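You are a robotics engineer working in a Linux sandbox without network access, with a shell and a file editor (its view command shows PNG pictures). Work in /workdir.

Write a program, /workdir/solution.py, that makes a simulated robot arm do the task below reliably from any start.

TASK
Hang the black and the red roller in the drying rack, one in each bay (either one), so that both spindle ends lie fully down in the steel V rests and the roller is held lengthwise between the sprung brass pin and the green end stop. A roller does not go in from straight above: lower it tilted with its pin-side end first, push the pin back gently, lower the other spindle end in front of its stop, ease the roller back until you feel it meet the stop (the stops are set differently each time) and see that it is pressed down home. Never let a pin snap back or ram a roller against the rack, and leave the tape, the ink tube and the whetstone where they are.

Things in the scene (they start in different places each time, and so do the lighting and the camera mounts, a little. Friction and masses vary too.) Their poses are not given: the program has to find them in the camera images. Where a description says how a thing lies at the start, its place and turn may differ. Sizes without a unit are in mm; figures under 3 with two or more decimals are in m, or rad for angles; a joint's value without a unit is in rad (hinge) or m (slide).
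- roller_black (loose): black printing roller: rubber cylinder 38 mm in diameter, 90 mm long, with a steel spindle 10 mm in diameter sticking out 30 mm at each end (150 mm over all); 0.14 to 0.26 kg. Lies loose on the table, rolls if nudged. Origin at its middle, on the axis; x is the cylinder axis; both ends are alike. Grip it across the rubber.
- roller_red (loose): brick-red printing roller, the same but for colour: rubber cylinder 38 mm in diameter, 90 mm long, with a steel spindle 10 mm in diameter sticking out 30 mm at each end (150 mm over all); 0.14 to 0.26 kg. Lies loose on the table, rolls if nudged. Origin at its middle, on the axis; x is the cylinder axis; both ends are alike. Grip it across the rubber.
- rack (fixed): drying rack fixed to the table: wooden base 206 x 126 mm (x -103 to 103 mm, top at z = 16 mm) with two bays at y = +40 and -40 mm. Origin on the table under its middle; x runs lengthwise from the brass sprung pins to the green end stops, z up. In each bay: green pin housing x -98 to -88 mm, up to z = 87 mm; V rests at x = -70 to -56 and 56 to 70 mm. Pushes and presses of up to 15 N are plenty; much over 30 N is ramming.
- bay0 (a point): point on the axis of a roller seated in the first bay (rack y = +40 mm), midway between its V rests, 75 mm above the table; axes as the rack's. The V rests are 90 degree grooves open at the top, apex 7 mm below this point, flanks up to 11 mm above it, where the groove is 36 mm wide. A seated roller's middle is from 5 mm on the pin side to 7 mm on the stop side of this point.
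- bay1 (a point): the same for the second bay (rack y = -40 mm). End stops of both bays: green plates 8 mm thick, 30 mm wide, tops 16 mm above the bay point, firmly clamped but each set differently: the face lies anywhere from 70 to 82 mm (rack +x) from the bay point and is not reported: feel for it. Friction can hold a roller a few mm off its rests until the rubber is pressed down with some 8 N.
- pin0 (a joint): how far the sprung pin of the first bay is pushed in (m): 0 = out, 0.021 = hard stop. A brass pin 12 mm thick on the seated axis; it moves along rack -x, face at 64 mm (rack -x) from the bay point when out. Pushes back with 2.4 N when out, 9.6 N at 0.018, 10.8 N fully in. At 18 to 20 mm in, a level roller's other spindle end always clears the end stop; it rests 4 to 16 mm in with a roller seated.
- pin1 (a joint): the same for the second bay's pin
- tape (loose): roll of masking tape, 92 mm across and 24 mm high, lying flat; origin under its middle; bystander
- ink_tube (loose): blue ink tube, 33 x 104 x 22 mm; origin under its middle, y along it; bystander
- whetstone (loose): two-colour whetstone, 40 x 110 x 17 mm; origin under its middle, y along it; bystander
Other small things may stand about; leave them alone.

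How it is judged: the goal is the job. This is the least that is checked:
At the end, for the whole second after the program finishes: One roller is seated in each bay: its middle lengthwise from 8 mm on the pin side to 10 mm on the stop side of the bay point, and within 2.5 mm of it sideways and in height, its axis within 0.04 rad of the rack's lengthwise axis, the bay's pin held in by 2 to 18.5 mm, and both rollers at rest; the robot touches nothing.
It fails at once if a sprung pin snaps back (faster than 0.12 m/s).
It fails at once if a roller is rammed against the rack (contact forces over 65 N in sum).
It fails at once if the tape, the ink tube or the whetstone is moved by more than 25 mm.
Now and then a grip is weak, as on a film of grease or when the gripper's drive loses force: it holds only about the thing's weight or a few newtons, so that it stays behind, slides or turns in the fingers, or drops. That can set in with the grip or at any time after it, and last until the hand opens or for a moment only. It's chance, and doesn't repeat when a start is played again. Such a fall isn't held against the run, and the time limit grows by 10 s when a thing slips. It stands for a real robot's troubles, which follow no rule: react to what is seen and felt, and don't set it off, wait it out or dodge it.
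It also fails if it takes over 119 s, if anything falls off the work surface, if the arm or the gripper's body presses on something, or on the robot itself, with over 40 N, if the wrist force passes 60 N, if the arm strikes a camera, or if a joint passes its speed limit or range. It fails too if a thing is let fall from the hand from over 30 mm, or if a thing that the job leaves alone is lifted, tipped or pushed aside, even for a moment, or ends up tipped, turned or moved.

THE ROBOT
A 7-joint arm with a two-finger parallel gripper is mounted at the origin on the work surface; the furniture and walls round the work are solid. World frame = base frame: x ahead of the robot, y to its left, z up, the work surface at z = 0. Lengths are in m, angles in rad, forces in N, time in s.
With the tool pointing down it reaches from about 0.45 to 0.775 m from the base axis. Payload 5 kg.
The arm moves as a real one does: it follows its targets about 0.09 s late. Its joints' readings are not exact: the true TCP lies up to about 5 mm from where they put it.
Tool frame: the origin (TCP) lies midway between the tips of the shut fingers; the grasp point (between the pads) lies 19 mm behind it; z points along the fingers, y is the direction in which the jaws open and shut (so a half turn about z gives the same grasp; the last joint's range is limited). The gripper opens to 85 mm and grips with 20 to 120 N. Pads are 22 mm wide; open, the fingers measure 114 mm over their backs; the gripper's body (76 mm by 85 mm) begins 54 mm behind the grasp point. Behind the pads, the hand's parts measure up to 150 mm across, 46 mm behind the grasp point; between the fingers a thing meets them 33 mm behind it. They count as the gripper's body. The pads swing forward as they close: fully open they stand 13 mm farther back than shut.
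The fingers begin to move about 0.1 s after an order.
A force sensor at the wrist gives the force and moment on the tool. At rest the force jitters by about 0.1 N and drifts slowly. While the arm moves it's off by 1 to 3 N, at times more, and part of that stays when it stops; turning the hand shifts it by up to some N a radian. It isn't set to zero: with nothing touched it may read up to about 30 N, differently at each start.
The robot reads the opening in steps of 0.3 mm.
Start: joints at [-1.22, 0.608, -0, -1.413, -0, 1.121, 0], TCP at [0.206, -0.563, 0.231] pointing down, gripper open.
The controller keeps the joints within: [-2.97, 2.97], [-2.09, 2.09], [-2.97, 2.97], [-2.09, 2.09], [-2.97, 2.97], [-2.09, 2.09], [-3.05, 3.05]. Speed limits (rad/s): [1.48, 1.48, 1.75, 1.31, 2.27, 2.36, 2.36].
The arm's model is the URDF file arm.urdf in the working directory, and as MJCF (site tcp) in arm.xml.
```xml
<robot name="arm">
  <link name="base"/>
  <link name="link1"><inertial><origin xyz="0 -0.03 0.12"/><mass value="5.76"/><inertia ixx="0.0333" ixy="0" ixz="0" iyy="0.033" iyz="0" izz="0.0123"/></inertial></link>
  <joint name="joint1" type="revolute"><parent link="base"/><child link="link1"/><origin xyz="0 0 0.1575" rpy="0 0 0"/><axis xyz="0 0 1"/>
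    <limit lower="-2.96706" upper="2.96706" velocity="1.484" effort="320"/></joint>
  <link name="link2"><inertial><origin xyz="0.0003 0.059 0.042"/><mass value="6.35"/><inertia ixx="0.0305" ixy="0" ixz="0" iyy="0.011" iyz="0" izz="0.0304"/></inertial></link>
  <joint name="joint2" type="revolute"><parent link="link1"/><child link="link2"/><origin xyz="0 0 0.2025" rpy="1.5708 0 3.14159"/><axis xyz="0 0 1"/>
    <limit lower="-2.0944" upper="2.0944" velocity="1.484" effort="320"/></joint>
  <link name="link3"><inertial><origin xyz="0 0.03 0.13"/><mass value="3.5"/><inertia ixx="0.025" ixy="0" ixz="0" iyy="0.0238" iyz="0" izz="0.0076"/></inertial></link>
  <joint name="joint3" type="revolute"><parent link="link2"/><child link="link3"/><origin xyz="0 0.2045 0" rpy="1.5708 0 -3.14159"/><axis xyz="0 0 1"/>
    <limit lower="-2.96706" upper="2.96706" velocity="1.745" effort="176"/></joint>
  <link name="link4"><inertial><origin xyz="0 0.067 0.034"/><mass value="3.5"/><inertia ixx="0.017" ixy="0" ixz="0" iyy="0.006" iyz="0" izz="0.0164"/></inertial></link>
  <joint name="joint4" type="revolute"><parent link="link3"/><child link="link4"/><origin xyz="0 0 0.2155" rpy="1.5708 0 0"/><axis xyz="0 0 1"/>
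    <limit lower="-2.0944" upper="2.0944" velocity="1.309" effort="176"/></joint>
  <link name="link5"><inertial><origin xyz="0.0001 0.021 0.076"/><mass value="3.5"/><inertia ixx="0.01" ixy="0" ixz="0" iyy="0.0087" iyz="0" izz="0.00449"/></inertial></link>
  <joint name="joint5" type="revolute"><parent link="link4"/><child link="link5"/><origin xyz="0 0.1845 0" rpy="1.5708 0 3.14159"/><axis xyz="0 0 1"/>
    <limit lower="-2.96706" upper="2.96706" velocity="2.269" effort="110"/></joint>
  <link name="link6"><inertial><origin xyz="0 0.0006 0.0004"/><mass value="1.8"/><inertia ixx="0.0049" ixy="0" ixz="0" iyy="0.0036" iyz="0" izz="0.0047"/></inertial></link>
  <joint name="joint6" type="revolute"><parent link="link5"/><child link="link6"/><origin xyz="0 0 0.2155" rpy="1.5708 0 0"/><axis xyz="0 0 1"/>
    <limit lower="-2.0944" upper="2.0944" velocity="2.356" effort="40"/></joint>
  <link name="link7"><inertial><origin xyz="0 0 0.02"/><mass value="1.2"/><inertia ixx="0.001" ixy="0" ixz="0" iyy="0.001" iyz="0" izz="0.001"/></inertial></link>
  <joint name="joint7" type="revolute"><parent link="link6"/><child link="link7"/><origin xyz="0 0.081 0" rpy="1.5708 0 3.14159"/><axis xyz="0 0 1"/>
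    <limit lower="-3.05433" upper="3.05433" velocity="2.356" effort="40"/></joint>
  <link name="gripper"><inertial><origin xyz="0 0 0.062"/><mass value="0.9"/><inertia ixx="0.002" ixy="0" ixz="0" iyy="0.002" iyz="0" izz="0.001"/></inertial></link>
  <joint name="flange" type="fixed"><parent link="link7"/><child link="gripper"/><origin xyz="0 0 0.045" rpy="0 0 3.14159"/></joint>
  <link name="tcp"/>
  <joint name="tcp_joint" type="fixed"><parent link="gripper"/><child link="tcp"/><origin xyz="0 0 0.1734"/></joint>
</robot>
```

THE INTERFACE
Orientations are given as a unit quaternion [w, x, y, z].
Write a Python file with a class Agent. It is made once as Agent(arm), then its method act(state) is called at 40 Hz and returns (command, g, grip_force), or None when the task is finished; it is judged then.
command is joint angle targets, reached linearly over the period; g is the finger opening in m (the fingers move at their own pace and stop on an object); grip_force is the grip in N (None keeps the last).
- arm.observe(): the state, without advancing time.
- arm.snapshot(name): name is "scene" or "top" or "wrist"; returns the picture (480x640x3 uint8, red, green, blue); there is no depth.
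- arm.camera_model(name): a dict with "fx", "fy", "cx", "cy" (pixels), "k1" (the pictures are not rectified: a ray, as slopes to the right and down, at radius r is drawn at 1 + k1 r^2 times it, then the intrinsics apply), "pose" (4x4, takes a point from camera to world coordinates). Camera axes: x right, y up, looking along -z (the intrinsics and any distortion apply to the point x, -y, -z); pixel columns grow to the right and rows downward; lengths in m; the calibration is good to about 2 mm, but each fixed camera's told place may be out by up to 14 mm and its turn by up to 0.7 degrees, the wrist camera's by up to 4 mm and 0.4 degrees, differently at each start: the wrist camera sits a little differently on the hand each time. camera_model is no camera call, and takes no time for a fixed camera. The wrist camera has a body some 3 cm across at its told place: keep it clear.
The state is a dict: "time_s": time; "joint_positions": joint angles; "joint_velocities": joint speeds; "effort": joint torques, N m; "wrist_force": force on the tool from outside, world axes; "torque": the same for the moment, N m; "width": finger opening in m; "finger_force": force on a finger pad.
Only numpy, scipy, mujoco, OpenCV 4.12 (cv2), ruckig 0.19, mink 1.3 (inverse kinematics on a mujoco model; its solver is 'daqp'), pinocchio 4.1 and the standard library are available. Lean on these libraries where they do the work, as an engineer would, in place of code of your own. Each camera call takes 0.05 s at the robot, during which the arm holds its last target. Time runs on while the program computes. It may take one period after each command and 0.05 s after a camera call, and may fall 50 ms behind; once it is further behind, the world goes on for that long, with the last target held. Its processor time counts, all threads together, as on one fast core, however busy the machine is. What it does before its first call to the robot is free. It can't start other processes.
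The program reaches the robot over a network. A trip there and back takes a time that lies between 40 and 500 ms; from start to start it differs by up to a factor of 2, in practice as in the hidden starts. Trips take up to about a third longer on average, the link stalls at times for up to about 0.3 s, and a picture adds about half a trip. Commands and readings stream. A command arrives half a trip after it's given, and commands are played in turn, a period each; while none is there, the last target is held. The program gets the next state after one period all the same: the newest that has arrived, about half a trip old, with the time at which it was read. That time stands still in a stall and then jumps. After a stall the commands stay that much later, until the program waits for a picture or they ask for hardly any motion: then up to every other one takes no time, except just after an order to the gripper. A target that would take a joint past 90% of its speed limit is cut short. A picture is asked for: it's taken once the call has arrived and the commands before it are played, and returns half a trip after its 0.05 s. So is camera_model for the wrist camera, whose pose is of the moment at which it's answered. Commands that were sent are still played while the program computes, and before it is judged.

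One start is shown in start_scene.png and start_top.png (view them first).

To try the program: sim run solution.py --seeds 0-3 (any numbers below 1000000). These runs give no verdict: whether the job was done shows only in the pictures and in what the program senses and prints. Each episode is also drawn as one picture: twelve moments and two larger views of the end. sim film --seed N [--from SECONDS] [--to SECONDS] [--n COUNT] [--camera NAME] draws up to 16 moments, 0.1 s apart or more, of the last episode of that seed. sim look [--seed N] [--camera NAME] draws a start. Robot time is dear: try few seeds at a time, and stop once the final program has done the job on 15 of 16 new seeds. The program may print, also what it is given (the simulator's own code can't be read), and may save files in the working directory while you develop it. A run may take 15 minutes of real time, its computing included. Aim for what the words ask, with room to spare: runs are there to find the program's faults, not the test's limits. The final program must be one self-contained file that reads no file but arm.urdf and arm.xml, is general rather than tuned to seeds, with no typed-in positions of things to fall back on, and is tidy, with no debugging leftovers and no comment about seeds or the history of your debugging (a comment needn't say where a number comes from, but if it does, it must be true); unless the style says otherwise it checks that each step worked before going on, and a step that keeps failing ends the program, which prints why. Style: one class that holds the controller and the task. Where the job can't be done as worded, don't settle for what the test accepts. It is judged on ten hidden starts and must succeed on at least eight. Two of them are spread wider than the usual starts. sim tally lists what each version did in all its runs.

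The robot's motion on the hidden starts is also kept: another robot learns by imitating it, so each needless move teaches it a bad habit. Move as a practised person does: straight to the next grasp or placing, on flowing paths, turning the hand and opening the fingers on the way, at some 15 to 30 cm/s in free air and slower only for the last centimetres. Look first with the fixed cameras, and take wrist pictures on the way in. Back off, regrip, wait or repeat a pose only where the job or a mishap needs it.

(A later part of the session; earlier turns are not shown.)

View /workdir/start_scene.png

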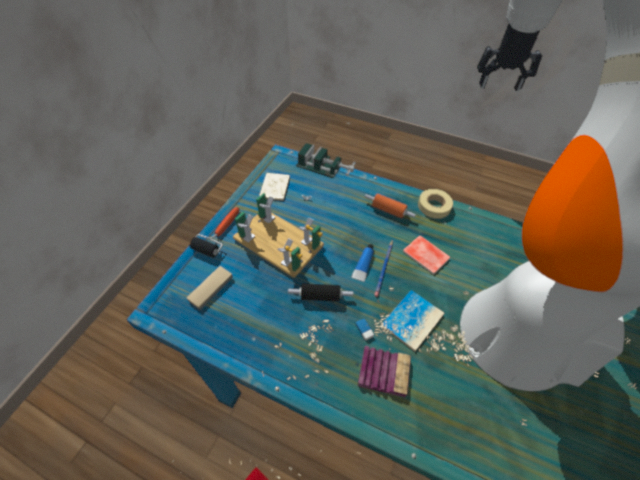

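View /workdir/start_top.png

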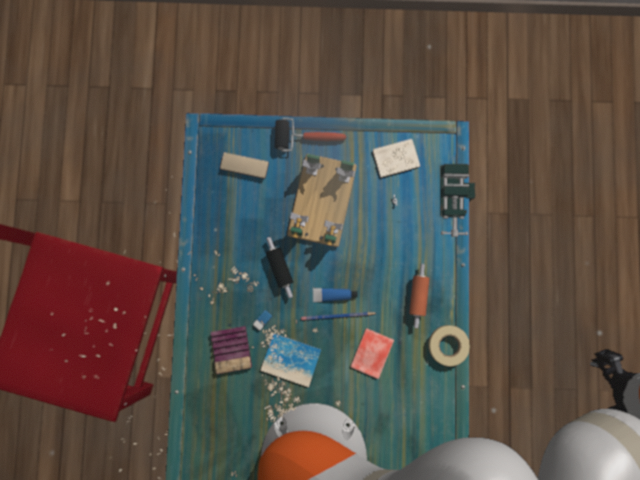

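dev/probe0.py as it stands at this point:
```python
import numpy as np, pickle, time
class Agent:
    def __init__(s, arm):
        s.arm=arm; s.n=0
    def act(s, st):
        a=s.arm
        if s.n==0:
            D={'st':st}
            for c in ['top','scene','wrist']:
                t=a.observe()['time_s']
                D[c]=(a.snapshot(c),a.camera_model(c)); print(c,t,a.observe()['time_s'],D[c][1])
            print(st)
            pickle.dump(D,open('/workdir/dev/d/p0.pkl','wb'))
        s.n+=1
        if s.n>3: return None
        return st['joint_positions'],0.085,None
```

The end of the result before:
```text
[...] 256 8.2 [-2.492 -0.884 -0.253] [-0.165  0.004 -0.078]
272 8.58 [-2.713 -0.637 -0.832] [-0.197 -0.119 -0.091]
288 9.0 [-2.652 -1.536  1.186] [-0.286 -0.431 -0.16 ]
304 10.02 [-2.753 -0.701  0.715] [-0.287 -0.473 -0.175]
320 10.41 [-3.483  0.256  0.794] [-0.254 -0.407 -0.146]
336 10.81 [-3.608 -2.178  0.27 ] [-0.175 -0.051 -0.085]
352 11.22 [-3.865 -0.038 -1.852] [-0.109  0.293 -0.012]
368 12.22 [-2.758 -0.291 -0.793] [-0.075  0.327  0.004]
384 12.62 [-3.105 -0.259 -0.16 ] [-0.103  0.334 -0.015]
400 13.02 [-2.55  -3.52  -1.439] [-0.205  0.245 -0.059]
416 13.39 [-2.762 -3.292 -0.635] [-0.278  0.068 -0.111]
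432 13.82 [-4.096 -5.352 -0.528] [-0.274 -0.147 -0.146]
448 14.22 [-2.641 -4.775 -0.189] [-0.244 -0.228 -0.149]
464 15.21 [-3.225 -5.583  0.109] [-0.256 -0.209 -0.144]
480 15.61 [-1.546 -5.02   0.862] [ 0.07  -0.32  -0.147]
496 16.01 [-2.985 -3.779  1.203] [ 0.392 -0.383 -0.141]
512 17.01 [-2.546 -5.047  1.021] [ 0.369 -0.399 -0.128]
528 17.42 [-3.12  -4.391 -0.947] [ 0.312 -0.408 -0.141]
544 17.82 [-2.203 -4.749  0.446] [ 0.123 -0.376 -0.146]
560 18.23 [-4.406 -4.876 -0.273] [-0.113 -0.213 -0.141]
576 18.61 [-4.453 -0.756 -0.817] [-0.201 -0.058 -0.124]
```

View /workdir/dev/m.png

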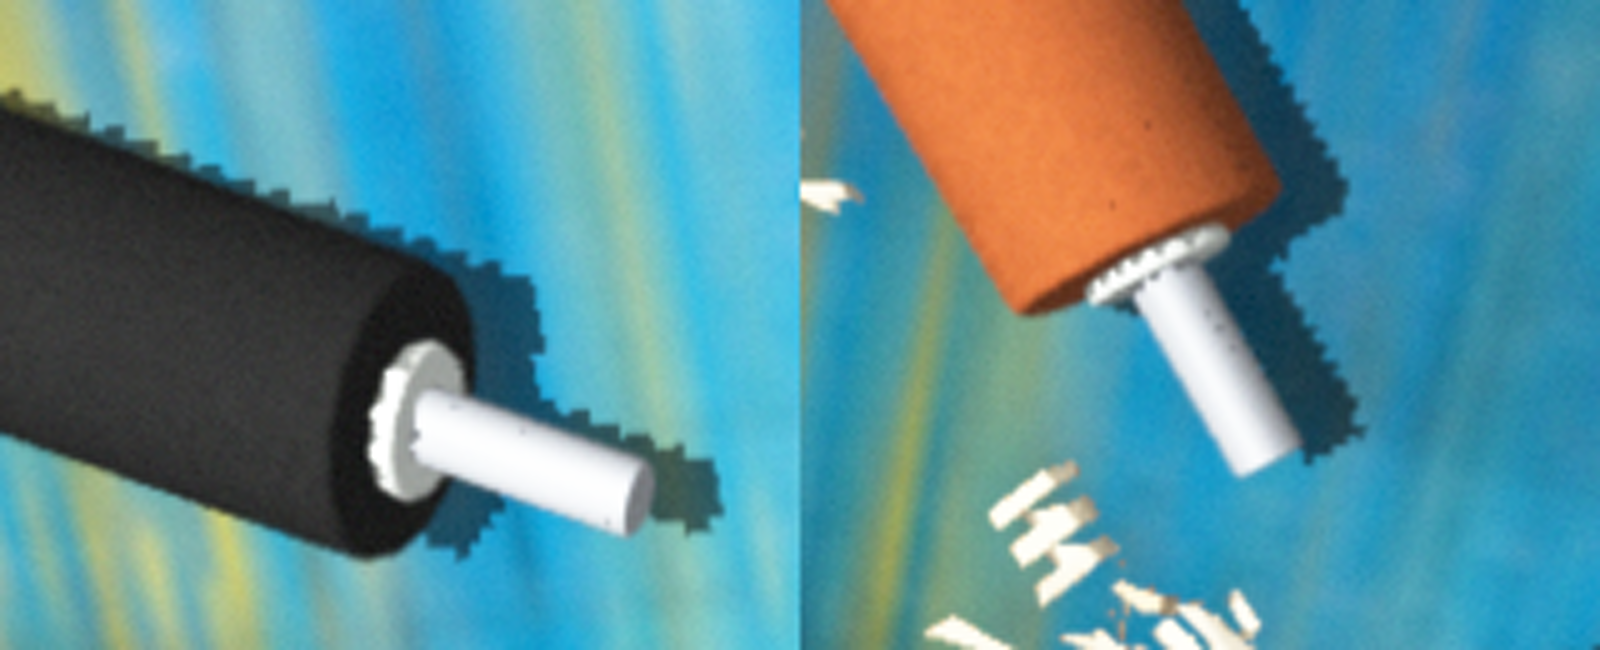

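```bash
cd /workdir; cat > solution.py <<'E'
"""Hang two printing rollers in the drying rack."""
import itertools

import cv2
import mink
import mujoco
import numpy as np
import ruckig
from scipy.optimize import least_squares
from scipy.spatial.transform import Rotation

MM = 1e-3
DT = 0.025

ROLLER_RADIUS = 19 * MM
HALF_LENGTH = 75 * MM
BAY_Y = (40 * MM, -40 * MM)
BAY_Z = 75 * MM
PIN_FACE = -64 * MM
PIN_PRELOAD, PIN_RATE = 2.4, 400.0
STOP_RANGE = (70 * MM, 82 * MM)

FAST = 0.25
TURN_ARM = 0.21
TRAVEL_Z = 0.135
GRIP_DEPTH = 14 * MM
OPENING = 62 * MM
GRIP_FORCE = 70.0
TILT = 0.22
ENTRY = np.array([-58.5, 0.0, 2.5]) * MM


class Agent:
    def __init__(self, arm):
        cv2.setNumThreads(1)
        self.arm = arm
        model = mujoco.MjModel.from_xml_path("arm.xml")
        self.target = mink.Configuration(model)
        self.actual = mink.Configuration(model)
        self.reach = mink.FrameTask("tcp", "site", position_cost=1.0, orientation_cost=0.05)
        self.elbow_up = mink.PostureTask(model, cost=[0, 0, 0.01, 0, 0, 0, 0])
        self.elbow_up.set_target(np.zeros(7))
        self.limits = [mink.ConfigurationLimit(model, min_distance_from_limits=0.025)]
        self.opening, self.grip = 0.085, GRIP_FORCE
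        self.state = None
        self.task = self._task()

    def act(self, state):
        self.state = state
        try:
            next(self.task)
        except StopIteration:
            return None
        except RuntimeError as error:
            print("Giving up:", error)
            return None
        return self.target.q.copy(), self.opening, self.grip

    # ------------------------------------------------------------------ the task

    def _task(self):
        self.target.update(self.state["joint_positions"])
        self.goal = self._tcp()
        self._survey()
        order = sorted(self.rollers, key=lambda c: np.linalg.norm(self.rollers[c][:3, 3] - self.goal[:3, 3]))
        side = [(np.linalg.inv(self.rack) @ self.rollers[c])[1, 3] for c in order]
        bays = (0, 1) if side[0] > side[1] else (1, 0)
        for colour, bay in zip(order, bays):
            yield from self._pick(colour)
            yield from self._carry(colour, bay)
            yield from self._insert(bay)
        yield from self._move(self._rise(), (self._tool_down(self.rack @ self._pose([-0.02, 0, 0.15])), FAST, 0))
        view = yield from self._wrist_view()
        self._locate_rack(view)
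        for colour, bay in zip(order, bays):
            pose, support = self._fit(view, self._roller_parts(colour), self._bay(bay), [.01, .01, .01, .1, .1, 0], (10, 5, 2, 2))
            rel = np.linalg.inv(self._bay(bay)) @ pose
            self._say(colour, rel[:3, 3].round(4), rel[1:3, 0].round(4), support)

    def _say(self, *words):
        print(f"{self.state['time_s']:5.1f} s:", *words)

    def _survey(self):
        view = self._view(self.arm.snapshot("top"), self.arm.camera_model("top"))
        self.wrist = self.arm.camera_model("wrist")
        self.mount = np.linalg.inv(self._tcp()) @ self.wrist["pose"]
        self.rack, score = self._search_rack(view, (0.5, 0.0), 0.45)
        self.rollers = {}
        for colour in ("black", "red"):
            self.rollers[colour], score = self._search_roller(view, colour, (0.5, 0.0), 0.45, ROLLER_RADIUS)
        self.top_error = None
        self.stops = [None, None]

    def _rise(self):
        pose = self.goal.copy()
        pose[2, 3] = max(pose[2, 3], TRAVEL_Z)
        return pose, FAST, 0.025

    def _hand_pose(self, roller):
        """The tool pose that holds a roller across its rubber, turned the shorter way."""
        def turn(pose):
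            yaw = self._yaw(pose)
            return abs(self._wrap(yaw - self._yaw(self.goal))) + 1.1 * abs(self._wrap(yaw - self._yaw(self.rack)))
        roller = min((roller, roller @ self._pose(yaw=np.pi)), key=turn)
        return self._tool_down(roller @ self._pose([0, 0, -GRIP_DEPTH]))

    def _pick(self, colour):
        look = self._hand_pose(self.rollers[colour]) @ self._pose([-0.015, 0, 0])
        look[2, 3] = TRAVEL_Z - 0.01
        self.opening = OPENING
        yield from self._move(self._rise(), (look, FAST, 0))
        view = yield from self._wrist_view()
        guess, score = self._search_roller(view, colour, self.rollers[colour][:2, 3], 0.15, ROLLER_RADIUS)
        roller, support = self._fit(view, self._roller_parts(colour), guess, [.01, .01, .003, .1, .005, 0], (8, 4, 2, 2))
        self._say(colour, score, support, roller[:3, 3], self.rollers[colour][:3, 3])
        if self.top_error is None:
            self.top_error = np.r_[(roller - self.rollers[colour])[:2, 3], 0]
            for pose in (self.rack, *self.rollers.values()):
                pose[:3, 3] += self.top_error
        roller[2, 3] = (roller[2, 3] + ROLLER_RADIUS) / 2
        self.rollers[colour] = roller
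        grasp = self._hand_pose(roller)
        above = grasp.copy()
        above[2, 3] = look[2, 3] - 0.025
        yield from self._move((above, FAST, 0.03), (grasp, 0.2, 0))
        self.opening, self.grip = 0.0, GRIP_FORCE
        self._say("close")
        for _ in range(80):
            yield
            if self.state["finger_force"] > 0.5 * GRIP_FORCE:
                break
        self._say("closed", self.state["width"])
        self.hold = self._pose([0, 0, -GRIP_DEPTH], roll=np.pi)

    def _carry(self, colour, bay):
        outward = np.sign(BAY_Y[bay])
        look = self._bay(bay) @ self._pose([-0.035, 0.065 * outward, 0.075]) @ np.linalg.inv(self.hold)
        yield from self._move(self._rise(), (look, FAST, 0))
        view = yield from self._wrist_view()
        self._locate_rack(view)
        tool = view["pose"] @ np.linalg.inv(self.mount)
        pose, support = self._fit(view, self._roller_parts(colour), tool @ self.hold, [.01, .01, .01, .02, .004, 0], (20, 10, 5, 2, 2), keep=lambda p: p[:, 0] > 0.022)
        self.hold = np.linalg.inv(tool) @ pose
        self._say("hold", self.hold[:3, 3].round(4), self.hold[:3, 0].round(4), support)

    def _bay(self, bay):
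        return self.rack @ self._pose([0, BAY_Y[bay], BAY_Z])

    def _insert(self, bay):
        frame = self._bay(bay)
        from_tip = self._pose([HALF_LENGTH, 0, 0]) @ np.linalg.inv(self.hold)

        def at(tip, tilt):
            return frame @ self._pose(tip, pitch=-tilt) @ from_tip

        def force():
            return frame[:3, :3].T @ (self.state["wrist_force"] - zero)

        self.dev = frame, from_tip
        yield from self._move((at(ENTRY + [0.003, 0, 0.035], TILT), FAST, 0.015), (at(ENTRY, TILT), 0.08, 0))
        yield from self._wait(0.5)
        zero = self.state["wrist_force"].copy()
        self._say("push")
        stop = self.stops[bay] or STOP_RANGE[0]
        depth = min(2 * HALF_LENGTH + PIN_FACE - stop + 3 * MM, 18.8 * MM)
        tip = np.array([PIN_FACE - depth + 1 * MM, 0, ENTRY[2]])
        yield from self._move((at(tip, TILT), 0.02, 0))
        self._say("level")
        tip = np.array([PIN_FACE - depth, 0, 1.5 * MM])
        yield from self._move((at(tip, 0), 0.04, 0), until=lambda: force()[2] > 10)
        self._say("back", force())
        for _ in range(200):
            tip[0] += 0.003 * DT
            yield from self._step(at(tip, 0))
            if force()[0] < 0:
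                break
        self._say("met", force(), tip)
        yield from self._wait(0.6)
        for _ in range(200):
            tip[2] -= 0.002 * DT
            yield from self._step(at(tip, 0))
            if force()[2] > 8:
                break
        self._say("down", force(), tip)
        yield from self._wait(0.8)
        self.opening = OPENING
        for _ in range(80):
            yield
            if self.state["width"] > 0.048:
                break

    # ------------------------------------------------------------------ motion

    def _tcp(self):
        self.actual.update(self.state["joint_positions"])
        return self.actual.get_transform_frame_to_world("tcp", "site").as_matrix()

    def _step(self, pose):
        self.goal = pose
        self.reach.set_target(mink.SE3.from_matrix(pose))
        for _ in range(2):
            change = mink.solve_ik(self.target, [self.reach, self.elbow_up], 1.0, "daqp", 1e-7, limits=self.limits)
            self.target.integrate_inplace(change, 1.0)
        yield

    def _wait(self, seconds):
        for _ in range(round(seconds / DT)):
            yield

    def _move(self, *legs, until=None):
        """Run straight legs (pose, speed, blend); each begins `blend` metres before the last ends."""
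        start = previous = self.goal
        plan, begin = [], 0
        for pose, speed, blend in legs:
            shift = pose[:3, 3] - previous[:3, 3]
            turn = Rotation.from_matrix(pose[:3, :3] @ previous[:3, :3].T).as_rotvec()
            length = max(np.linalg.norm(shift), TURN_ARM * np.linalg.norm(turn))
            previous = pose
            if length > 1e-6:
                share = self._profile(length, speed)
                plan.append((begin, share, shift, turn))
                begin += np.searchsorted(share, 1 - blend / length)
        for tick in range(1, max((b + len(s) for b, s, _, _ in plan), default=0)):
            pose = start.copy()
            for begin, share, shift, turn in plan:
                done = share[np.clip(tick - begin, 0, len(share) - 1)]
                pose[:3, 3] += done * shift
                pose[:3, :3] = Rotation.from_rotvec(done * turn).as_matrix() @ pose[:3, :3]
            yield from self._step(pose)
            if until and until():
                return True
        return False

    @staticmethod
    def _profile(length, speed):
        """The share of a jerk-limited move that is done at each control period."""
        move, path = ruckig.InputParameter(1), ruckig.Trajectory(1)
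        move.current_position, move.target_position = [0.0], [length]
        move.max_velocity, move.max_acceleration, move.max_jerk = [speed], [min(0.9, 6 * speed)], [min(6.0, 50 * speed)]
        ruckig.Ruckig(1).calculate(move, path)
        times = np.linspace(0, path.duration, int(np.ceil(path.duration / DT)) + 1)
        return np.array([path.at_time(t)[0][0] for t in times[:-1]] + [length]) / length

    # ------------------------------------------------------------------ vision

    def _wrist_view(self):
        yield from self._wait(0.1)
        image = self.arm.snapshot("wrist")
        self.state = self.arm.observe()
        return self._view(image, {**self.wrist, "pose": self._tcp() @ self.mount})

    @staticmethod
    def _view(image, camera):
        """A camera model with its picture and a mask for each material."""
        image = image.astype(np.float32)
        h, s, v = cv2.split(cv2.cvtColor(cv2.GaussianBlur(image, (3, 3), 0) / 255, cv2.COLOR_RGB2HSV))
        masks = {
            "wood": (h > 24) & (h < 75) & (s > 0.2) & (s < 0.68) & (v > 0.15),
            "brass": (h > 35) & (h < 62) & (s > 0.68) & (v > 0.2),
            "green": (h > 120) & (h < 165) & (s > 0.35) & (v > 0.08),
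            "steel": (s < 0.22) & (v > 0.27),
            "black": (v < 0.3) & (s * v < 0.06) & (s < 0.5),
            "red": ((h < 26) | (h > 350)) & (s > 0.45) & (v > 0.15),
        }
        return {**camera, "image": image, **{name: mask.astype(np.float32) for name, mask in masks.items()}}

    @staticmethod
    def _project(view, points):
        local = (points - view["pose"][:3, 3]) @ view["pose"][:3, :3]
        slope = local[..., :2] * [1, -1] / np.maximum(-local[..., 2:], 0.01)
        slope = slope * (1 + view["k1"] * np.minimum((slope ** 2).sum(-1, keepdims=True), 3))
        return slope * [view["fx"], view["fy"]] + [view["cx"], view["cy"]]

    def _search(self, view, centre, radius, height, patches, cell):
        """Best match of a flat pattern lying at `height`: its pose and its score.

        A patch is (material, weight, |x| range, |y| range), with the ranges in mm.
        """
        ticks = np.arange(-radius, radius, cell)
        x, y = np.meshgrid(centre[0] + ticks, centre[1] + ticks, indexing="ij")
        pixels = self._project(view, np.stack([x, y, np.full_like(x, height)], -1)).astype(np.float32)
        maps = {name: cv2.remap(view[name], pixels, None, cv2.INTER_LINEAR) for name in {p[0] for p in patches}}
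        size = int(max(np.hypot(p[2][1], p[3][1]) for p in patches) * MM / cell)
        dx, dy = np.mgrid[-size:size + 1, -size:size + 1] * cell / MM
        best = (-np.inf, None, None)
        for yaw in np.linspace(-np.pi / 2, np.pi / 2, 30, endpoint=False):
            along, across = abs(dx * np.cos(yaw) + dy * np.sin(yaw)), abs(dy * np.cos(yaw) - dx * np.sin(yaw))
            kernels = dict.fromkeys(maps, 0.0)
            for name, weight, (x0, x1), (y0, y1) in patches:
                inside = (along >= x0) & (along <= x1) & (across >= y0) & (across <= y1)
                kernels[name] = kernels[name] + weight * inside / inside.sum()
            score = sum(cv2.filter2D(maps[name], -1, kernels[name], borderType=cv2.BORDER_CONSTANT) for name in maps)
            index = np.unravel_index(score.argmax(), score.shape)
            if score[index] > best[0]:
                best = (float(score[index]), [x[index], y[index], height], yaw)
        return self._pose(best[1], best[2]), best[0]

    def _search_roller(self, view, colour, centre, radius, height):
        patches = [(colour, 1.0, (0, 44), (0, 17)), (colour, -0.7, (0, 44), (23, 33)),
                   (colour, -0.5, (51, 66), (0, 19)), ("steel", 0.5, (50, 73), (0, 4))]
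        return self._search(view, centre, radius, height, patches, 4 * MM)

    def _search_rack(self, view, centre, radius):
        patches = [("wood", 1.0, (0, 103), (0, 63)), ("wood", -0.5, (0, 103), (66, 80)), ("wood", -0.3, (106, 120), (0, 63))]
        pose, score = self._search(view, centre, radius, 16 * MM, patches, 5 * MM)
        pose[2, 3] = 0.0
        return pose, score

    def _locate_rack(self, view):
        guess, _ = self._fit(view, self._rack_parts()[:1], self.rack, [.02, .02, .003, .1, .003, .003], (28, 14))
        self.rack, support = self._fit(view, self._rack_parts(), guess, [.02, .02, .005, .1, .005, .005], (7, 3, 2))
        for bay in (0, 1):
            faces = np.arange(STOP_RANGE[0] - 1 * MM, STOP_RANGE[1] + 1.1 * MM, 1 * MM)
            parts = [("green", *self._box((0, 8), (-15, 15), (-20, 16), 1.5))]
            fits = [self._edges(view, parts, self._bay(bay) @ self._pose([face, 0, 0]), 2) for face in faces]
            counts = [len(f[0]) for f in fits]
            pose, seen = self._fit(view, parts, self._bay(bay) @ self._pose([faces[np.argmax(counts)], 0, 0]), [.01, 0, 0, 0, 0, 0], (3, 2))
            self.stops[bay] = (np.linalg.inv(self.rack) @ pose)[0, 3]
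            self._say("stop", self.stops[bay], seen, counts)
        self._say("rack", self.rack[:3, 3].round(4), Rotation.from_matrix(self.rack[:3, :3]).as_rotvec().round(4), support)

    def _fit(self, view, parts, pose, spread, reaches, keep=None):
        """Fit the outlines of convex parts to the picture: the pose, and how many outline points agree.

        `spread` is how far x, y, z, yaw, pitch and roll are expected to be off; 0 holds one fixed.
        `reaches` is how many pixels to look either side of the outline in each round.
        """
        spread = np.array(spread)
        free = spread > 0
        change = np.zeros(free.sum())

        def moved(change):
            full = np.zeros(6)
            full[free] = change * spread[free]
            return pose @ self._pose(full[:3], *full[3:])

        for reach in reaches:
            points, found, normals = self._edges(view, parts, moved(change), reach, keep)
            if len(points) < 8:
                return pose, 0

            def misses(change):
                return ((self._project(view, self._apply(moved(change), points)) - found) * normals).sum(1)

            def residuals(change):
                miss = misses(change) / (0.25 * reach)
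                return np.r_[np.sign(miss) * np.sqrt(np.log1p(miss ** 2)), change]

            change = least_squares(residuals, change, method="lm", max_nfev=40, ftol=1e-3).x
        return moved(change), int((abs(misses(change)) < 1).sum())

    def _edges(self, view, parts, pose, reach, keep=None):
        """Outline points of the parts (object frame), the edges found near them, and their normals."""
        offsets = np.arange(-reach - 3, reach + 3.1, 0.5)
        result = []
        for material, corners, rounding in parts:
            points, pixels, normals = self._outline(view, self._apply(pose, corners), rounding)
            points = self._apply(np.linalg.inv(pose), points)
            grid = (pixels[:, None] + offsets[:, None] * normals[:, None]).astype(np.float32)
            colour, mask = (cv2.remap(view[name], grid, None, cv2.INTER_LINEAR, borderMode=cv2.BORDER_REPLICATE)
                            for name in ("image", material))
            slope = np.linalg.norm(np.gradient(colour, axis=1), axis=2)
            border = (mask[:, :-12] + mask[:, 2:-10]) / 2 * (1 - (mask[:, 10:-2] + mask[:, 12:]) / 2)
            best = (border * slope[:, 6:-6] / (1 + (offsets[6:-6] / reach) ** 2)).argmax(1)
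            rows = np.arange(len(best))
            around = best[:, None] + 6 + np.arange(-3, 4)
            weight = slope[rows[:, None], around] ** 2 + 1e-6
            found = pixels + normals * ((weight * offsets[around]).sum(1) / weight.sum(1))[:, None]
            good = (border[rows, best] > 0.6) & (slope[rows, best + 6] > 4)
            good &= ((pixels > 4) & (pixels < np.array(view["image"].shape[1::-1]) - 5)).all(1)
            if keep:
                good &= keep(points)
            result.append((points[good], found[good], normals[good]))
        return [np.concatenate(column) for column in zip(*result)]

    def _outline(self, view, corners, rounding):
        """Points along the silhouette of a rounded convex part: in space, in the picture, and normals."""
        pixels = self._project(view, corners)
        first = cv2.convexHull(pixels.astype(np.float32), returnPoints=False)[:, 0]
        second = np.roll(first, -1)
        ends = np.r_[0, np.cumsum(np.linalg.norm(pixels[second] - pixels[first], axis=1))]
        spots = np.linspace(0, ends[-1], int(np.clip(ends[-1] / 4, 8, 250)), endpoint=False)
        side = np.searchsorted(ends, spots, "right") - 1
        start, run = corners[first[side]], (corners[second] - corners[first])[side]
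        points = start + run * ((spots - ends[side]) / np.diff(ends)[side])[:, None]
        out = np.cross(start - view["pose"][:3, 3], run)
        out *= np.sign(((points - corners.mean(0)) * out).sum(1, keepdims=True)) / np.linalg.norm(out, axis=1, keepdims=True)
        points = points + rounding * out
        pixels = self._project(view, points)
        normals = (self._project(view, points + 0.01 * run) - pixels)[:, ::-1] * [1, -1]
        normals *= np.sign(((self._project(view, points + MM * out) - pixels) * normals).sum(1, keepdims=True))
        return points, pixels, normals / (np.linalg.norm(normals, axis=1, keepdims=True) + 1e-12)

    # ------------------------------------------------------------------ shapes and poses

    def _roller_parts(self, colour):
        return [(colour, *self._cylinder((-45, 45), 19, 1.0)),
                ("steel", *self._cylinder((48, 75), 5, 0.5)), ("steel", *self._cylinder((-75, -48), 5, 0.5))]

    def _rack_parts(self):
        parts = [("wood", *self._box((-103, 103), (-63, 63), (0, 16), 3))]
        for y in BAY_Y:
            axis = self._pose([0, y, BAY_Z])
            shapes = [("green", axis, self._box((-98, -88), (-13, 13), (-59, 12), 1.5)),
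                      ("brass", axis, self._cylinder((-72.5, -64), 6, 0.5))]
            for x, yaw in itertools.product((-63 * MM, 63 * MM), (0, np.pi)):
                flank = axis @ self._pose([x, 0, -7.07 * MM], yaw, roll=np.pi / 4)
                shapes.append(("steel", flank, self._box((-7, 7), (0, 26.7), (-3, 0), 0.3)))
            parts += [(material, self._apply(pose, corners), rounding) for material, pose, (corners, rounding) in shapes]
        return parts

    @staticmethod
    def _box(x, y, z, rounding):
        """Core corners and edge radius (m) of a box given in mm."""
        return np.array(list(itertools.product(*[(a + rounding, b - rounding) for a, b in (x, y, z)]))) * MM, rounding * MM

    @staticmethod
    def _cylinder(x, radius, rounding):
        """Core corners and edge radius (m) of a cylinder along x given in mm."""
        ring = (radius - rounding) * np.exp(2j * np.pi * np.arange(32) / 32)
        return np.array([(end, p.real, p.imag) for end in (x[0] + rounding, x[1] - rounding) for p in ring]) * MM, rounding * MM

    @staticmethod
    def _pose(position=(0, 0, 0), yaw=0.0, pitch=0.0, roll=0.0):
        pose = np.eye(4)
        pose[:3, :3] = Rotation.from_euler("ZYX", [yaw, pitch, roll]).as_matrix()
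        pose[:3, 3] = position
        return pose

    def _tool_down(self, pose):
        return pose @ self._pose(roll=np.pi)

    @staticmethod
    def _apply(pose, points):
        return points @ pose[:3, :3].T + pose[:3, 3]

    @staticmethod
    def _yaw(pose):
        return np.arctan2(pose[1, 0], pose[0, 0])

    @staticmethod
    def _wrap(angle):
        return (angle + np.pi) % (2 * np.pi) - np.pi
E
cat > dev/toptest.py <<'E'
import sys,os;os.chdir('/workdir');sys.path.insert(0,'.')
from solution import *; import pickle,time
A=Agent(None); cam=pickle.load(open('dev/d/p0.pkl','rb'))['top'][1]
ims=[]
for s in range(4,46):
    im=cv2.imread(f'pics/look_{s}.png'); t=time.process_time(); v=A._view(im[...,::-1],cam)
    R,rs=A._search_rack(v,(.5,0),.45); o=f'{s} rack {R[:2,3].round(3)} {A._yaw(R):.2f} {rs:.2f}'
    L=[(R,.103)]
    for c in('black','red'):
        T,sc=A._search_roller(v,c,(.5,0),.45,.019); L.append((T,.075))
        v2=dict(v); m=v[c].copy(); cv2.circle(m,tuple(A._project(v,T[:3,3]).astype(int).tolist()),25,0,-1); v2[c]=m
        s2=A._search_roller(v2,c,(.5,0),.45,.019)[1]
        P=A._apply(np.linalg.inv(T)@R,np.array([(x,y,0) for x in(-.098,-.07,-.056,.056,.07,.09) for y in(-.061,.061)]))
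        cl=np.hypot(np.maximum(abs(P[:,0])-.02,0),P[:,1]).min()
        o+=f' | {c} r={np.hypot(*T[:2,3]):.3f} {sc:.2f} next {s2:.2f} clr {cl:.3f}'
    print(o,round(time.process_time()-t,2))
    for T,h in L:
        p=A._project(v,A._apply(T,np.array([[-h,0,0],[h,0,0]]))).astype(int); cv2.line(im,tuple(p[0].tolist()),tuple(p[1].tolist()),(0,255,0),1)
    ims.append(im[90:390,160:490])
cv2.imwrite('dev/t.png',np.vstack([np.hstack(ims[i:i+6]) for i in range(0,42,6)]))
E
python3 dev/toptest.py
```

```text
4 rack [0.57 0.02] -0.21 0.78 | black r=0.519 1.41 next 1.27 clr 0.240 | red r=0.534 1.43 next 1.00 clr 0.057 0.97
5 rack [0.555 0.02 ] -0.10 0.77 | black r=0.480 1.42 next 1.02 clr 0.106 | red r=0.521 1.31 next 0.93 clr 0.143 0.96
6 rack [ 0.155 -0.39 ] 0.00 0.82 | black r=0.524 1.40 next 0.69 clr 0.516 | red r=0.561 1.39 next 0.95 clr 0.269 0.96
7 rack [ 0.155 -0.39 ] 0.00 0.82 | black r=0.526 1.42 next 0.82 clr 0.292 | red r=0.492 1.47 next 0.99 clr 0.557 0.96
8 rack [ 0.51  -0.045] 0.10 0.79 | black r=0.513 1.40 next 0.94 clr 0.193 | red r=0.448 1.45 next 0.93 clr 0.107 0.95
9 rack [ 0.61 -0.02] 0.10 0.77 | black r=0.573 1.30 next 0.67 clr 0.106 | red r=0.555 1.44 next 0.96 clr 0.177 0.95
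10 rack [0.585 0.03 ] -0.10 0.80 | black r=0.552 1.40 next 1.04 clr 0.094 | red r=0.515 1.35 next 0.94 clr 0.159 0.95
11 rack [ 0.475 -0.035] -0.21 0.83 | black r=0.443 1.35 next 0.74 clr 0.225 | red r=0.462 1.45 next 0.93 clr 0.088 0.96
12 rack [ 0.155 -0.385] 0.00 0.83 | black r=0.572 1.37 next 0.79 clr 0.340 | red r=0.507 1.38 next 0.96 clr 0.572 0.97
13 rack [0.605 0.015] -0.10 0.81 | black r=0.526 1.44 next 0.84 clr 0.140 | red r=0.548 1.40 next 0.96 clr 0.096 0.96
14 rack [ 0.56 -0.03] 0.21 0.80 | black r=0.509 1.45 next 0.93 clr 0.291 | red r=0.448 1.44 next 0.95 clr 0.087 0.94
15 rack [0.59  0.055] -0.21 0.79 | black r=0.577 1.45 next 0.88 clr 0.065 | red r=0.531 1.43 next 1.01 clr 0.252 0.95
16 rack [ 0.625 -0.005] -0.10 0.78 | black r=0.484 1.44 next 0.91 clr 0.074 | red r=0.661 1.42 next 0.96 clr 0.223 0.93
17 rack [0.525 0.07 ] 0.00 0.82 | black r=0.473 1.41 next 0.80 clr 0.120 | red r=0.514 1.43 next 1.02 clr 0.227 0.94
18 rack [ 0.545 -0.055] -0.21 0.78 | black r=0.540 1.38 next 0.91 clr 0.136 | red r=0.483 1.47 next 0.98 clr 0.138 0.93
19 rack [0.58 0.06] -0.21 0.79 | black r=0.538 1.40 next 1.24 clr 0.066 | red r=0.555 1.43 next 0.95 clr 0.194 0.91
20 rack [ 0.155 -0.39 ] 0.00 0.80 | black r=0.550 1.39 next 0.91 clr 0.568 | red r=0.531 1.31 next 1.04 clr 0.217 0.92
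21 rack [ 0.155 -0.385] 0.00 0.79 | black r=0.572 1.44 next 1.06 clr 0.624 | red r=0.487 1.43 next 0.94 clr 0.160 0.94
22 rack [ 0.15  -0.395] 0.00 0.79 | black r=0.492 1.35 next 0.96 clr 0.538 | red r=0.430 1.27 next 0.94 clr 0.200 0.93
23 rack [0.57 0.1 ] -0.21 0.81 | black r=0.505 1.18 next 1.02 clr 0.298 | red r=0.619 1.45 next 0.94 clr 0.116 0.93
24 rack [0.615 0.01 ] 0.00 0.80 | black r=0.560 1.46 next 0.74 clr 0.063 | red r=0.538 1.43 next 0.99 clr 0.063 0.95
25 rack [0.55  0.055] -0.10 0.80 | black r=0.492 1.39 next 0.71 clr 0.152 | red r=0.565 1.43 next 0.95 clr 0.154 0.96
26 rack [ 0.155 -0.395] 0.00 0.79 | black r=0.509 1.42 next 0.99 clr 0.656 | red r=0.448 1.44 next 1.01 clr 0.194 0.97
27 rack [0.595 0.045] -0.10 0.79 | black r=0.492 1.47 next 1.22 clr 0.151 | red r=0.629 1.44 next 0.99 clr 0.152 0.96
28 rack [0.53  0.155] -0.21 0.79 | black r=0.445 1.44 next 0.71 clr 0.173 | red r=0.488 1.46 next 1.03 clr 0.087 0.93
29 rack [0.565 0.   ] -0.10 0.79 | black r=0.538 1.44 next 0.88 clr 0.159 | red r=0.585 1.41 next 0.97 clr 0.161 0.95
30 rack [ 0.56 -0.03] 0.00 0.81 | black r=0.488 1.43 next 1.01 clr 0.140 | red r=0.510 1.41 next 0.94 clr 0.069 0.96
31 rack [ 0.55  -0.005] 0.00 0.79 | black r=0.522 1.41 next 0.86 clr 0.087 | red r=0.541 1.44 next 0.97 clr 0.224 0.96
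32 rack [ 0.155 -0.39 ] 0.00 0.84 | black r=0.474 1.33 next 0.84 clr 0.520 | red r=0.495 1.32 next 0.93 clr 0.233 0.96
33 rack [0.57  0.035] -0.10 0.79 | black r=0.489 1.42 next 0.73 clr 0.154 | red r=0.415 1.38 next 0.92 clr 0.079 0.95
34 rack [0.62  0.055] 0.10 0.81 | black r=0.631 1.39 next 1.05 clr 0.155 | red r=0.551 1.40 next 0.99 clr 0.115 0.95
35 rack [ 0.15  -0.395] 0.00 0.80 | black r=0.534 1.44 next 0.97 clr 0.560 | red r=0.505 1.41 next 0.95 clr 0.330 0.94
36 rack [0.545 0.035] 0.00 0.81 | black r=0.531 1.34 next 0.70 clr 0.134 | red r=0.463 1.39 next 1.00 clr 0.083 0.92
37 rack [ 0.15  -0.395] 0.00 0.80 | black r=0.438 1.45 next 1.05 clr 0.151 | red r=0.572 1.33 next 0.94 clr 0.621 0.92
38 rack [ 0.6  -0.03] 0.00 0.80 | black r=0.489 1.43 next 1.09 clr 0.172 | red r=0.441 1.38 next 0.94 clr 0.155 0.93
39 rack [ 0.555 -0.055] -0.10 0.77 | black r=0.514 1.43 next 0.69 clr 0.199 | red r=0.530 1.43 next 0.94 clr 0.113 0.93
40 rack [0.58 0.03] -0.21 0.81 | black r=0.576 1.42 next 1.09 clr 0.074 | red r=0.492 1.43 next 0.96 clr 0.260 0.93
41 rack [ 0.15 -0.4 ] 0.00 0.78 | black r=0.518 1.41 next 0.77 clr 0.562 | red r=0.411 1.43 next 0.92 clr 0.244 0.94
42 rack [ 0.15 -0.39] 0.00 0.84 | black r=0.507 1.43 next 0.68 clr 0.286 | red r=0.557 1.39 next 0.93 clr 0.654 0.94
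43 rack [ 0.575 -0.05 ] 0.21 0.81 | black r=0.520 1.44 next 1.10 clr 0.150 | red r=0.521 1.42 next 1.01 clr 0.275 0.94
44 rack [ 0.625 -0.045] 0.21 0.81 | black r=0.496 1.38 next 0.69 clr 0.084 | red r=0.528 1.45 next 1.03 clr 0.189 0.93
45 rack [0.6  0.02] 0.10 0.78 | black r=0.596 1.38 next 0.78 clr 0.131 | red r=0.475 1.40 next 0.99 clr 0.207 0.96
```

```bash
cd /workdir; python3 - <<'E'
s=open('solution.py').read()
s=s.replace('''            "brass":''','''            "table": (h > 90) & (h < 230) & (s > 0.25),
            "brass":''',1)
s=s.replace('''[(colour, 1.0, (0, 44), (0, 17)), (colour, -0.7, (0, 44), (23, 33)),
                   (colour, -0.5, (51, 66), (0, 19)), ("steel", 0.5, (50, 73), (0, 4))]''','''[(colour, 0.4, (0, 33), (0, 16)), (colour, 0.6, (33, 44), (0, 16)),
                   (colour, -0.7, (0, 44), (23, 33)), (colour, -0.5, (51, 66), (0, 19)),
                   ("steel", 0.6, (53, 73), (0, 3.5)), ("steel", -0.6, (0, 66), (14, 33))]''')
s=s.replace('''[("wood", 1.0, (0, 103), (0, 63)), ("wood", -0.5, (0, 103), (66, 80)), ("wood", -0.3, (106, 120), (0, 63))]''','''[("wood", 1.0, (0, 103), (0, 63)), ("table", 0.4, (0, 103), (66, 80)), ("table", 0.3, (106, 120), (0, 63))]''')
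s=s.replace("cv2.filter2D(maps[name], -1, kernels[name], borderType=cv2.BORDER_CONSTANT) for name in maps)","cv2.matchTemplate(maps[name], kernels[name].astype(np.float32), cv2.TM_CCORR) for name in maps)")
s=s.replace("[x[index], y[index], height], yaw)","[x[size:, size:][index], y[size:, size:][index], height], yaw)")
s=s.replace("(0.5, 0.0), 0.45","(0.5, 0.0), 0.48")
open('solution.py','w').write(s)
E
sed -i 's/,\.45/,.48/g' dev/toptest.py; python3 dev/toptest.py
```

```text
4 rack [0.57  0.025] -0.10 1.32 | black r=0.518 1.38 next 0.67 clr 0.239 | red r=0.536 1.50 next 1.03 clr 0.061 0.12
5 rack [0.555 0.02 ] -0.10 1.34 | black r=0.483 1.39 next 0.85 clr 0.107 | red r=0.520 1.31 next 1.01 clr 0.145 0.12
6 rack [ 0.595 -0.025] 0.00 1.33 | black r=0.522 1.50 next 0.66 clr 0.085 | red r=0.563 1.35 next 0.97 clr 0.125 0.12
7 rack [0.59 0.01] -0.10 1.30 | black r=0.528 1.43 next 0.81 clr 0.094 | red r=0.491 1.40 next 1.04 clr 0.111 0.11
8 rack [ 0.51  -0.045] 0.10 1.37 | black r=0.515 1.29 next 0.69 clr 0.195 | red r=0.449 1.44 next 0.98 clr 0.104 0.11
9 rack [ 0.61 -0.01] 0.00 1.32 | black r=0.571 1.31 next 0.64 clr 0.091 | red r=0.556 1.44 next 1.00 clr 0.194 0.12
10 rack [0.585 0.035] -0.10 1.27 | black r=0.554 1.40 next 0.97 clr 0.101 | red r=0.517 1.18 next 0.97 clr 0.155 0.12
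11 rack [ 0.475 -0.035] -0.21 1.38 | black r=0.440 1.38 next 0.65 clr 0.224 | red r=0.461 1.50 next 1.01 clr 0.090 0.12
12 rack [0.595 0.   ] -0.21 1.34 | black r=0.574 1.43 next 0.64 clr 0.091 | red r=0.506 1.29 next 0.93 clr 0.140 0.12
13 rack [0.605 0.015] -0.10 1.37 | black r=0.525 1.49 next 0.84 clr 0.143 | red r=0.545 1.40 next 0.95 clr 0.094 0.11
14 rack [ 0.56 -0.03] 0.21 1.38 | black r=0.506 1.45 next 0.80 clr 0.289 | red r=0.447 1.40 next 0.97 clr 0.090 0.12
15 rack [0.59  0.055] -0.21 1.41 | black r=0.576 1.41 next 0.80 clr 0.066 | red r=0.532 1.40 next 0.99 clr 0.250 0.12
16 rack [0.625 0.   ] 0.00 1.37 | black r=0.486 1.42 next 0.77 clr 0.074 | red r=0.660 1.45 next 1.01 clr 0.227 0.11
17 rack [0.53 0.07] 0.00 1.44 | black r=0.470 1.33 next 0.67 clr 0.121 | red r=0.515 1.42 next 1.06 clr 0.225 0.11
18 rack [ 0.545 -0.05 ] -0.21 1.37 | black r=0.538 1.43 next 0.77 clr 0.129 | red r=0.480 1.44 next 0.97 clr 0.142 0.11
19 rack [0.58 0.06] -0.21 1.44 | black r=0.541 1.34 next 0.88 clr 0.068 | red r=0.553 1.42 next 0.99 clr 0.197 0.11
20 rack [ 0.55 -0.01] 0.00 1.35 | black r=0.548 1.45 next 0.91 clr 0.116 | red r=0.528 1.22 next 1.00 clr 0.165 0.11
21 rack [0.555 0.095] -0.21 1.45 | black r=0.573 1.45 next 0.70 clr 0.075 | red r=0.487 1.39 next 1.00 clr 0.298 0.12
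22 rack [0.545 0.04 ] 0.00 1.45 | black r=0.493 1.42 next 0.95 clr 0.061 | red r=0.433 1.27 next 1.00 clr 0.167 0.12
23 rack [0.575 0.1  ] -0.21 1.46 | black r=0.508 1.18 next 0.82 clr 0.301 | red r=0.616 1.53 next 1.03 clr 0.112 0.11
24 rack [0.615 0.01 ] 0.00 1.38 | black r=0.562 1.50 next 0.72 clr 0.061 | red r=0.537 1.50 next 1.02 clr 0.065 0.12
25 rack [0.55  0.055] -0.10 1.39 | black r=0.491 1.41 next 0.69 clr 0.154 | red r=0.567 1.36 next 1.00 clr 0.156 0.11
26 rack [0.575 0.1  ] 0.10 1.44 | black r=0.510 1.43 next 0.85 clr 0.151 | red r=0.445 1.37 next 0.98 clr 0.247 0.11
27 rack [0.595 0.045] -0.10 1.45 | black r=0.490 1.50 next 1.05 clr 0.150 | red r=0.626 1.38 next 1.00 clr 0.150 0.11
28 rack [0.53  0.155] -0.21 1.34 | black r=0.443 1.39 next 0.71 clr 0.172 | red r=0.485 1.44 next 1.01 clr 0.087 0.12
29 rack [0.56  0.005] 0.00 1.36 | black r=0.539 1.43 next 0.83 clr 0.156 | red r=0.582 1.39 next 0.99 clr 0.160 0.11
30 rack [ 0.56 -0.03] 0.00 1.38 | black r=0.486 1.39 next 0.81 clr 0.138 | red r=0.507 1.43 next 0.95 clr 0.067 0.12
31 rack [ 0.55 -0.01] 0.00 1.26 | black r=0.524 1.42 next 0.66 clr 0.081 | red r=0.544 1.43 next 0.99 clr 0.231 0.12
32 rack [ 0.54  -0.045] -0.10 1.39 | black r=0.471 1.36 next 0.86 clr 0.133 | red r=0.498 1.39 next 1.00 clr 0.082 0.12
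33 rack [0.57  0.035] -0.10 1.46 | black r=0.492 1.47 next 0.61 clr 0.156 | red r=0.418 1.31 next 0.97 clr 0.078 0.12
34 rack [0.62  0.055] 0.10 1.44 | black r=0.630 1.45 next 0.83 clr 0.159 | red r=0.548 1.41 next 0.98 clr 0.113 0.12
35 rack [0.54  0.035] 0.21 1.35 | black r=0.533 1.48 next 0.75 clr 0.088 | red r=0.508 1.25 next 0.95 clr 0.062 0.12
36 rack [0.545 0.035] 0.00 1.48 | black r=0.530 1.42 next 0.68 clr 0.136 | red r=0.464 1.29 next 0.99 clr 0.080 0.11
37 rack [0.565 0.08 ] 0.10 1.47 | black r=0.435 1.50 next 0.67 clr 0.244 | red r=0.574 1.43 next 1.01 clr 0.091 0.12
38 rack [ 0.6  -0.03] 0.00 1.39 | black r=0.487 1.41 next 0.62 clr 0.171 | red r=0.442 1.40 next 1.01 clr 0.152 0.11
39 rack [ 0.555 -0.055] 0.00 1.35 | black r=0.517 1.35 next 0.73 clr 0.210 | red r=0.528 1.36 next 1.00 clr 0.103 0.11
40 rack [0.58 0.03] -0.21 1.45 | black r=0.578 1.43 next 0.68 clr 0.076 | red r=0.492 1.36 next 1.02 clr 0.263 0.12
41 rack [0.59 0.01] 0.00 1.18 | black r=0.521 1.50 next 0.89 clr 0.103 | red r=0.414 1.31 next 0.91 clr 0.121 0.12
42 rack [0.575 0.02 ] 0.00 1.31 | black r=0.505 1.49 next 0.60 clr 0.112 | red r=0.557 1.43 next 1.00 clr 0.197 0.11
43 rack [ 0.575 -0.05 ] 0.21 1.38 | black r=0.523 1.40 next 0.76 clr 0.151 | red r=0.518 1.42 next 1.03 clr 0.273 0.11
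44 rack [ 0.625 -0.045] 0.21 1.44 | black r=0.497 1.42 next 0.72 clr 0.081 | red r=0.530 1.48 next 1.04 clr 0.186 0.12
45 rack [0.6  0.02] 0.10 1.36 | black r=0.599 1.33 next 0.72 clr 0.133 | red r=0.477 1.44 next 1.00 clr 0.208 0.12
```

```bash
cd /workdir; python3 - <<'E'
s=open('solution.py').read()
s=s.replace('''[(colour, 0.4, (0, 33), (0, 16)), (colour, 0.6, (33, 44), (0, 16)),''','''[(colour, 0.4, (0, 33), (9, 17)), (colour, 0.6, (33, 44), (5, 17)),''')
s=s.replace('''        self.rollers = {}
''','''        self.rack, _ = self._fit(view, self._rack_parts()[:1], self.rack, [.02, .02, 0, .2, 0, 0], (5, 3))
        self.rollers = {}
''')
s=s.replace("OPENING = 62","OPENING = 58")
open('solution.py','w').write(s)
E
python3 dev/toptest.py | awk '{print}' | grep -o "black.*" | awk '{printf "%s/%s %s/%s, ",$3,$5,$11,$13}'
cat > dev/tail.py <<'E'

import pickle as _p, os as _o, time as _t
_Base = Agent
class Agent(_Base):
    def __init__(s, arm):
        super().__init__(arm); s._log=[]; s._pics=[]; s._msgs=[]; s.dev=None; s._id=str(int(_t.time()*1000)%10**9)+'_'+str(_o.getpid())
        print('LOG',s._id)
        s._f=open(f'/workdir/dev/d/r_{s._id}.pkl','wb')
    def _view(s,image,camera):
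        _p.dump(('pic',s.state['time_s'],image,camera,dict(mount=getattr(s,'mount',None),rack=getattr(s,'rack',None),hold=getattr(s,'hold',None),rollers=getattr(s,'rollers',None))),s._f)
        return _Base._view(image,camera)
    def _say(s,*w):
        _p.dump(('msg',s.state['time_s'],' '.join(map(str,w))),s._f); super()._say(*w)
    def act(s,st):
        r=super().act(st)
        _p.dump(('st',st,s.goal.copy(),s.target.q.copy(),s.opening,getattr(s,'frame',None),getattr(s,'hold',None)),s._f); s._f.flush()
        return r
E
cat > dev/run.sh <<'E'
#!/bin/bash
cd /workdir; cat solution.py dev/tail.py > dev/logged.py; sim run dev/logged.py --seeds $1 | tee dev/last.txt
python3 - <<'P'
import re,os
t=open('/workdir/dev/last.txt').read()
for s,i in re.findall(r'seed (\d+):.*?LOG (\S+)',t,re.S): os.replace(f'/workdir/dev/d/r_{i}.pkl',f'/workdir/dev/d/s{s}.pkl')
P
E
chmod +x dev/run.sh; sed -i 's/self.dev = frame, from_tip/self.frame = frame/' solution.py; dev/run.sh 0
```

```text
1.34/0.63 1.44/0.97, 1.35/0.85 1.27/0.99, 1.40/0.67 1.28/0.93, 1.37/0.74 1.37/0.97, 1.17/0.69 1.41/0.97, 1.22/0.64 1.41/1.00, 1.33/0.96 1.12/0.95, 1.35/0.65 1.45/1.00, 1.30/0.62 1.17/0.97, 1.45/0.76 1.32/0.98, 1.41/0.80 1.38/0.99, 1.37/0.86 1.35/1.00, 1.38/0.77 1.39/1.01, 1.32/0.65 1.40/0.99, 1.35/0.75 1.43/0.97, 1.32/0.79 1.36/0.95, 1.42/0.89 1.10/0.96, 1.40/0.67 1.36/0.92, 1.35/0.95 1.23/0.97, 1.12/0.81 1.51/0.97, 1.47/0.67 1.42/0.98, 1.34/0.69 1.27/0.95, 1.35/0.90 1.32/0.97, 1.47/1.03 1.32/0.98, 1.38/0.65 1.40/0.96, 1.41/0.70 1.38/0.96, 1.36/0.75 1.35/0.95, 1.39/0.72 1.37/0.96, 1.27/0.84 1.31/0.96, 1.38/0.63 1.26/0.95, 1.38/0.79 1.31/0.97, 1.43/0.71 1.15/0.92, 1.34/0.66 1.24/0.98, 1.45/0.64 1.37/0.98, 1.35/0.61 1.32/0.96, 1.28/0.80 1.35/0.98, 1.40/0.67 1.29/0.95, 1.43/0.87 1.25/0.90, 1.45/0.61 1.32/0.98, 1.36/0.79 1.38/0.99, 1.34/0.67 1.45/0.97, 1.27/0.70 1.39/1.00, seed 0: stopped at 27.61 s: the force at the wrist passed 60 N (27.61 s, 0.27 s of it while the program computed)
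  peaks (forces smoothed over 0.04 s; joint_speed as a share of its limit): {'wrist_N': 60.52, 'joint_speed': 0.46}
  printed:
    LOG 218288767_1658
      3.8 s: black 1.534034013748169 122 [ 0.49048232 -0.10638649  0.01783585] [ 0.496 -0.108  0.019]
      4.7 s: close
      5.2 s: closed 0.03638
      8.3 s: stop 0.07441417835240727 19 [3, 6, 6, 8, 18, 21, 22, 11, 2, 1, 0, 0, 0, 0, 0]
      8.3 s: stop 0.08211746332016578 30 [0, 0, 0, 0, 0, 5, 7, 8, 7, 6, 7, 21, 29, 34, 33]
      8.3 s: rack [ 0.5742  0.0396 -0.0009] [ 0.0027  0.0049 -0.2108] 242
      8.3 s: hold [-0.001   0.0013 -0.0126] [ 1.     -0.0063  0.0017] 74
     10.2 s: push
     11.1 s: level
     12.5 s: back [ 4.64360157 -0.96495995  2.85029866]
     13.8 s: met [-0.24770969 -0.97204302  3.28063482] [-0.06705754  0.          0.0015    ]
     15.2 s: down [-8.81578072 -0.68992753  8.27544305] [-0.06705754  0.         -0.00015   ]
     18.8 s: red 1.573500156402588 117 [0.50091599 0.21618308 0.01763601] [0.50648232 0.22561351 0.019     ]
     19.7 s: close
     20.2 s: closed 0.03604
     22.7 s: stop 0.07653226804248958 14 [2, 10, 16, 20, 20, 17, 23, 19, 17, 11, 2, 1, 1, 0, 0]
     22.7 s: stop 0.08491240774102793 11 [1, 1, 0, 5, 8, 9, 10, 9, 15, 14, 13, 14, 7, 9, 18]
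     22.7 s: rack [ 0.5817  0.035  -0.0287] [ 0.0061 -0.0246 -0.2117] 165
     22.7 s: hold [-0.0036  0.0013 -0.0131] [ 1.     -0.0032  0.0019] 63
     24.7 s: push
     25.8 s: level
     27.2 s: back [ -2.76692402 -12.35033421  -8.57622437]
     27.3 s: met [ -2.65233096 -12.81161048  -8.44197993] [-0.07639273  0.          0.0015    ]
seed 0 drawn, picture: /workdir/pics/film_3_0.png
1 run
```

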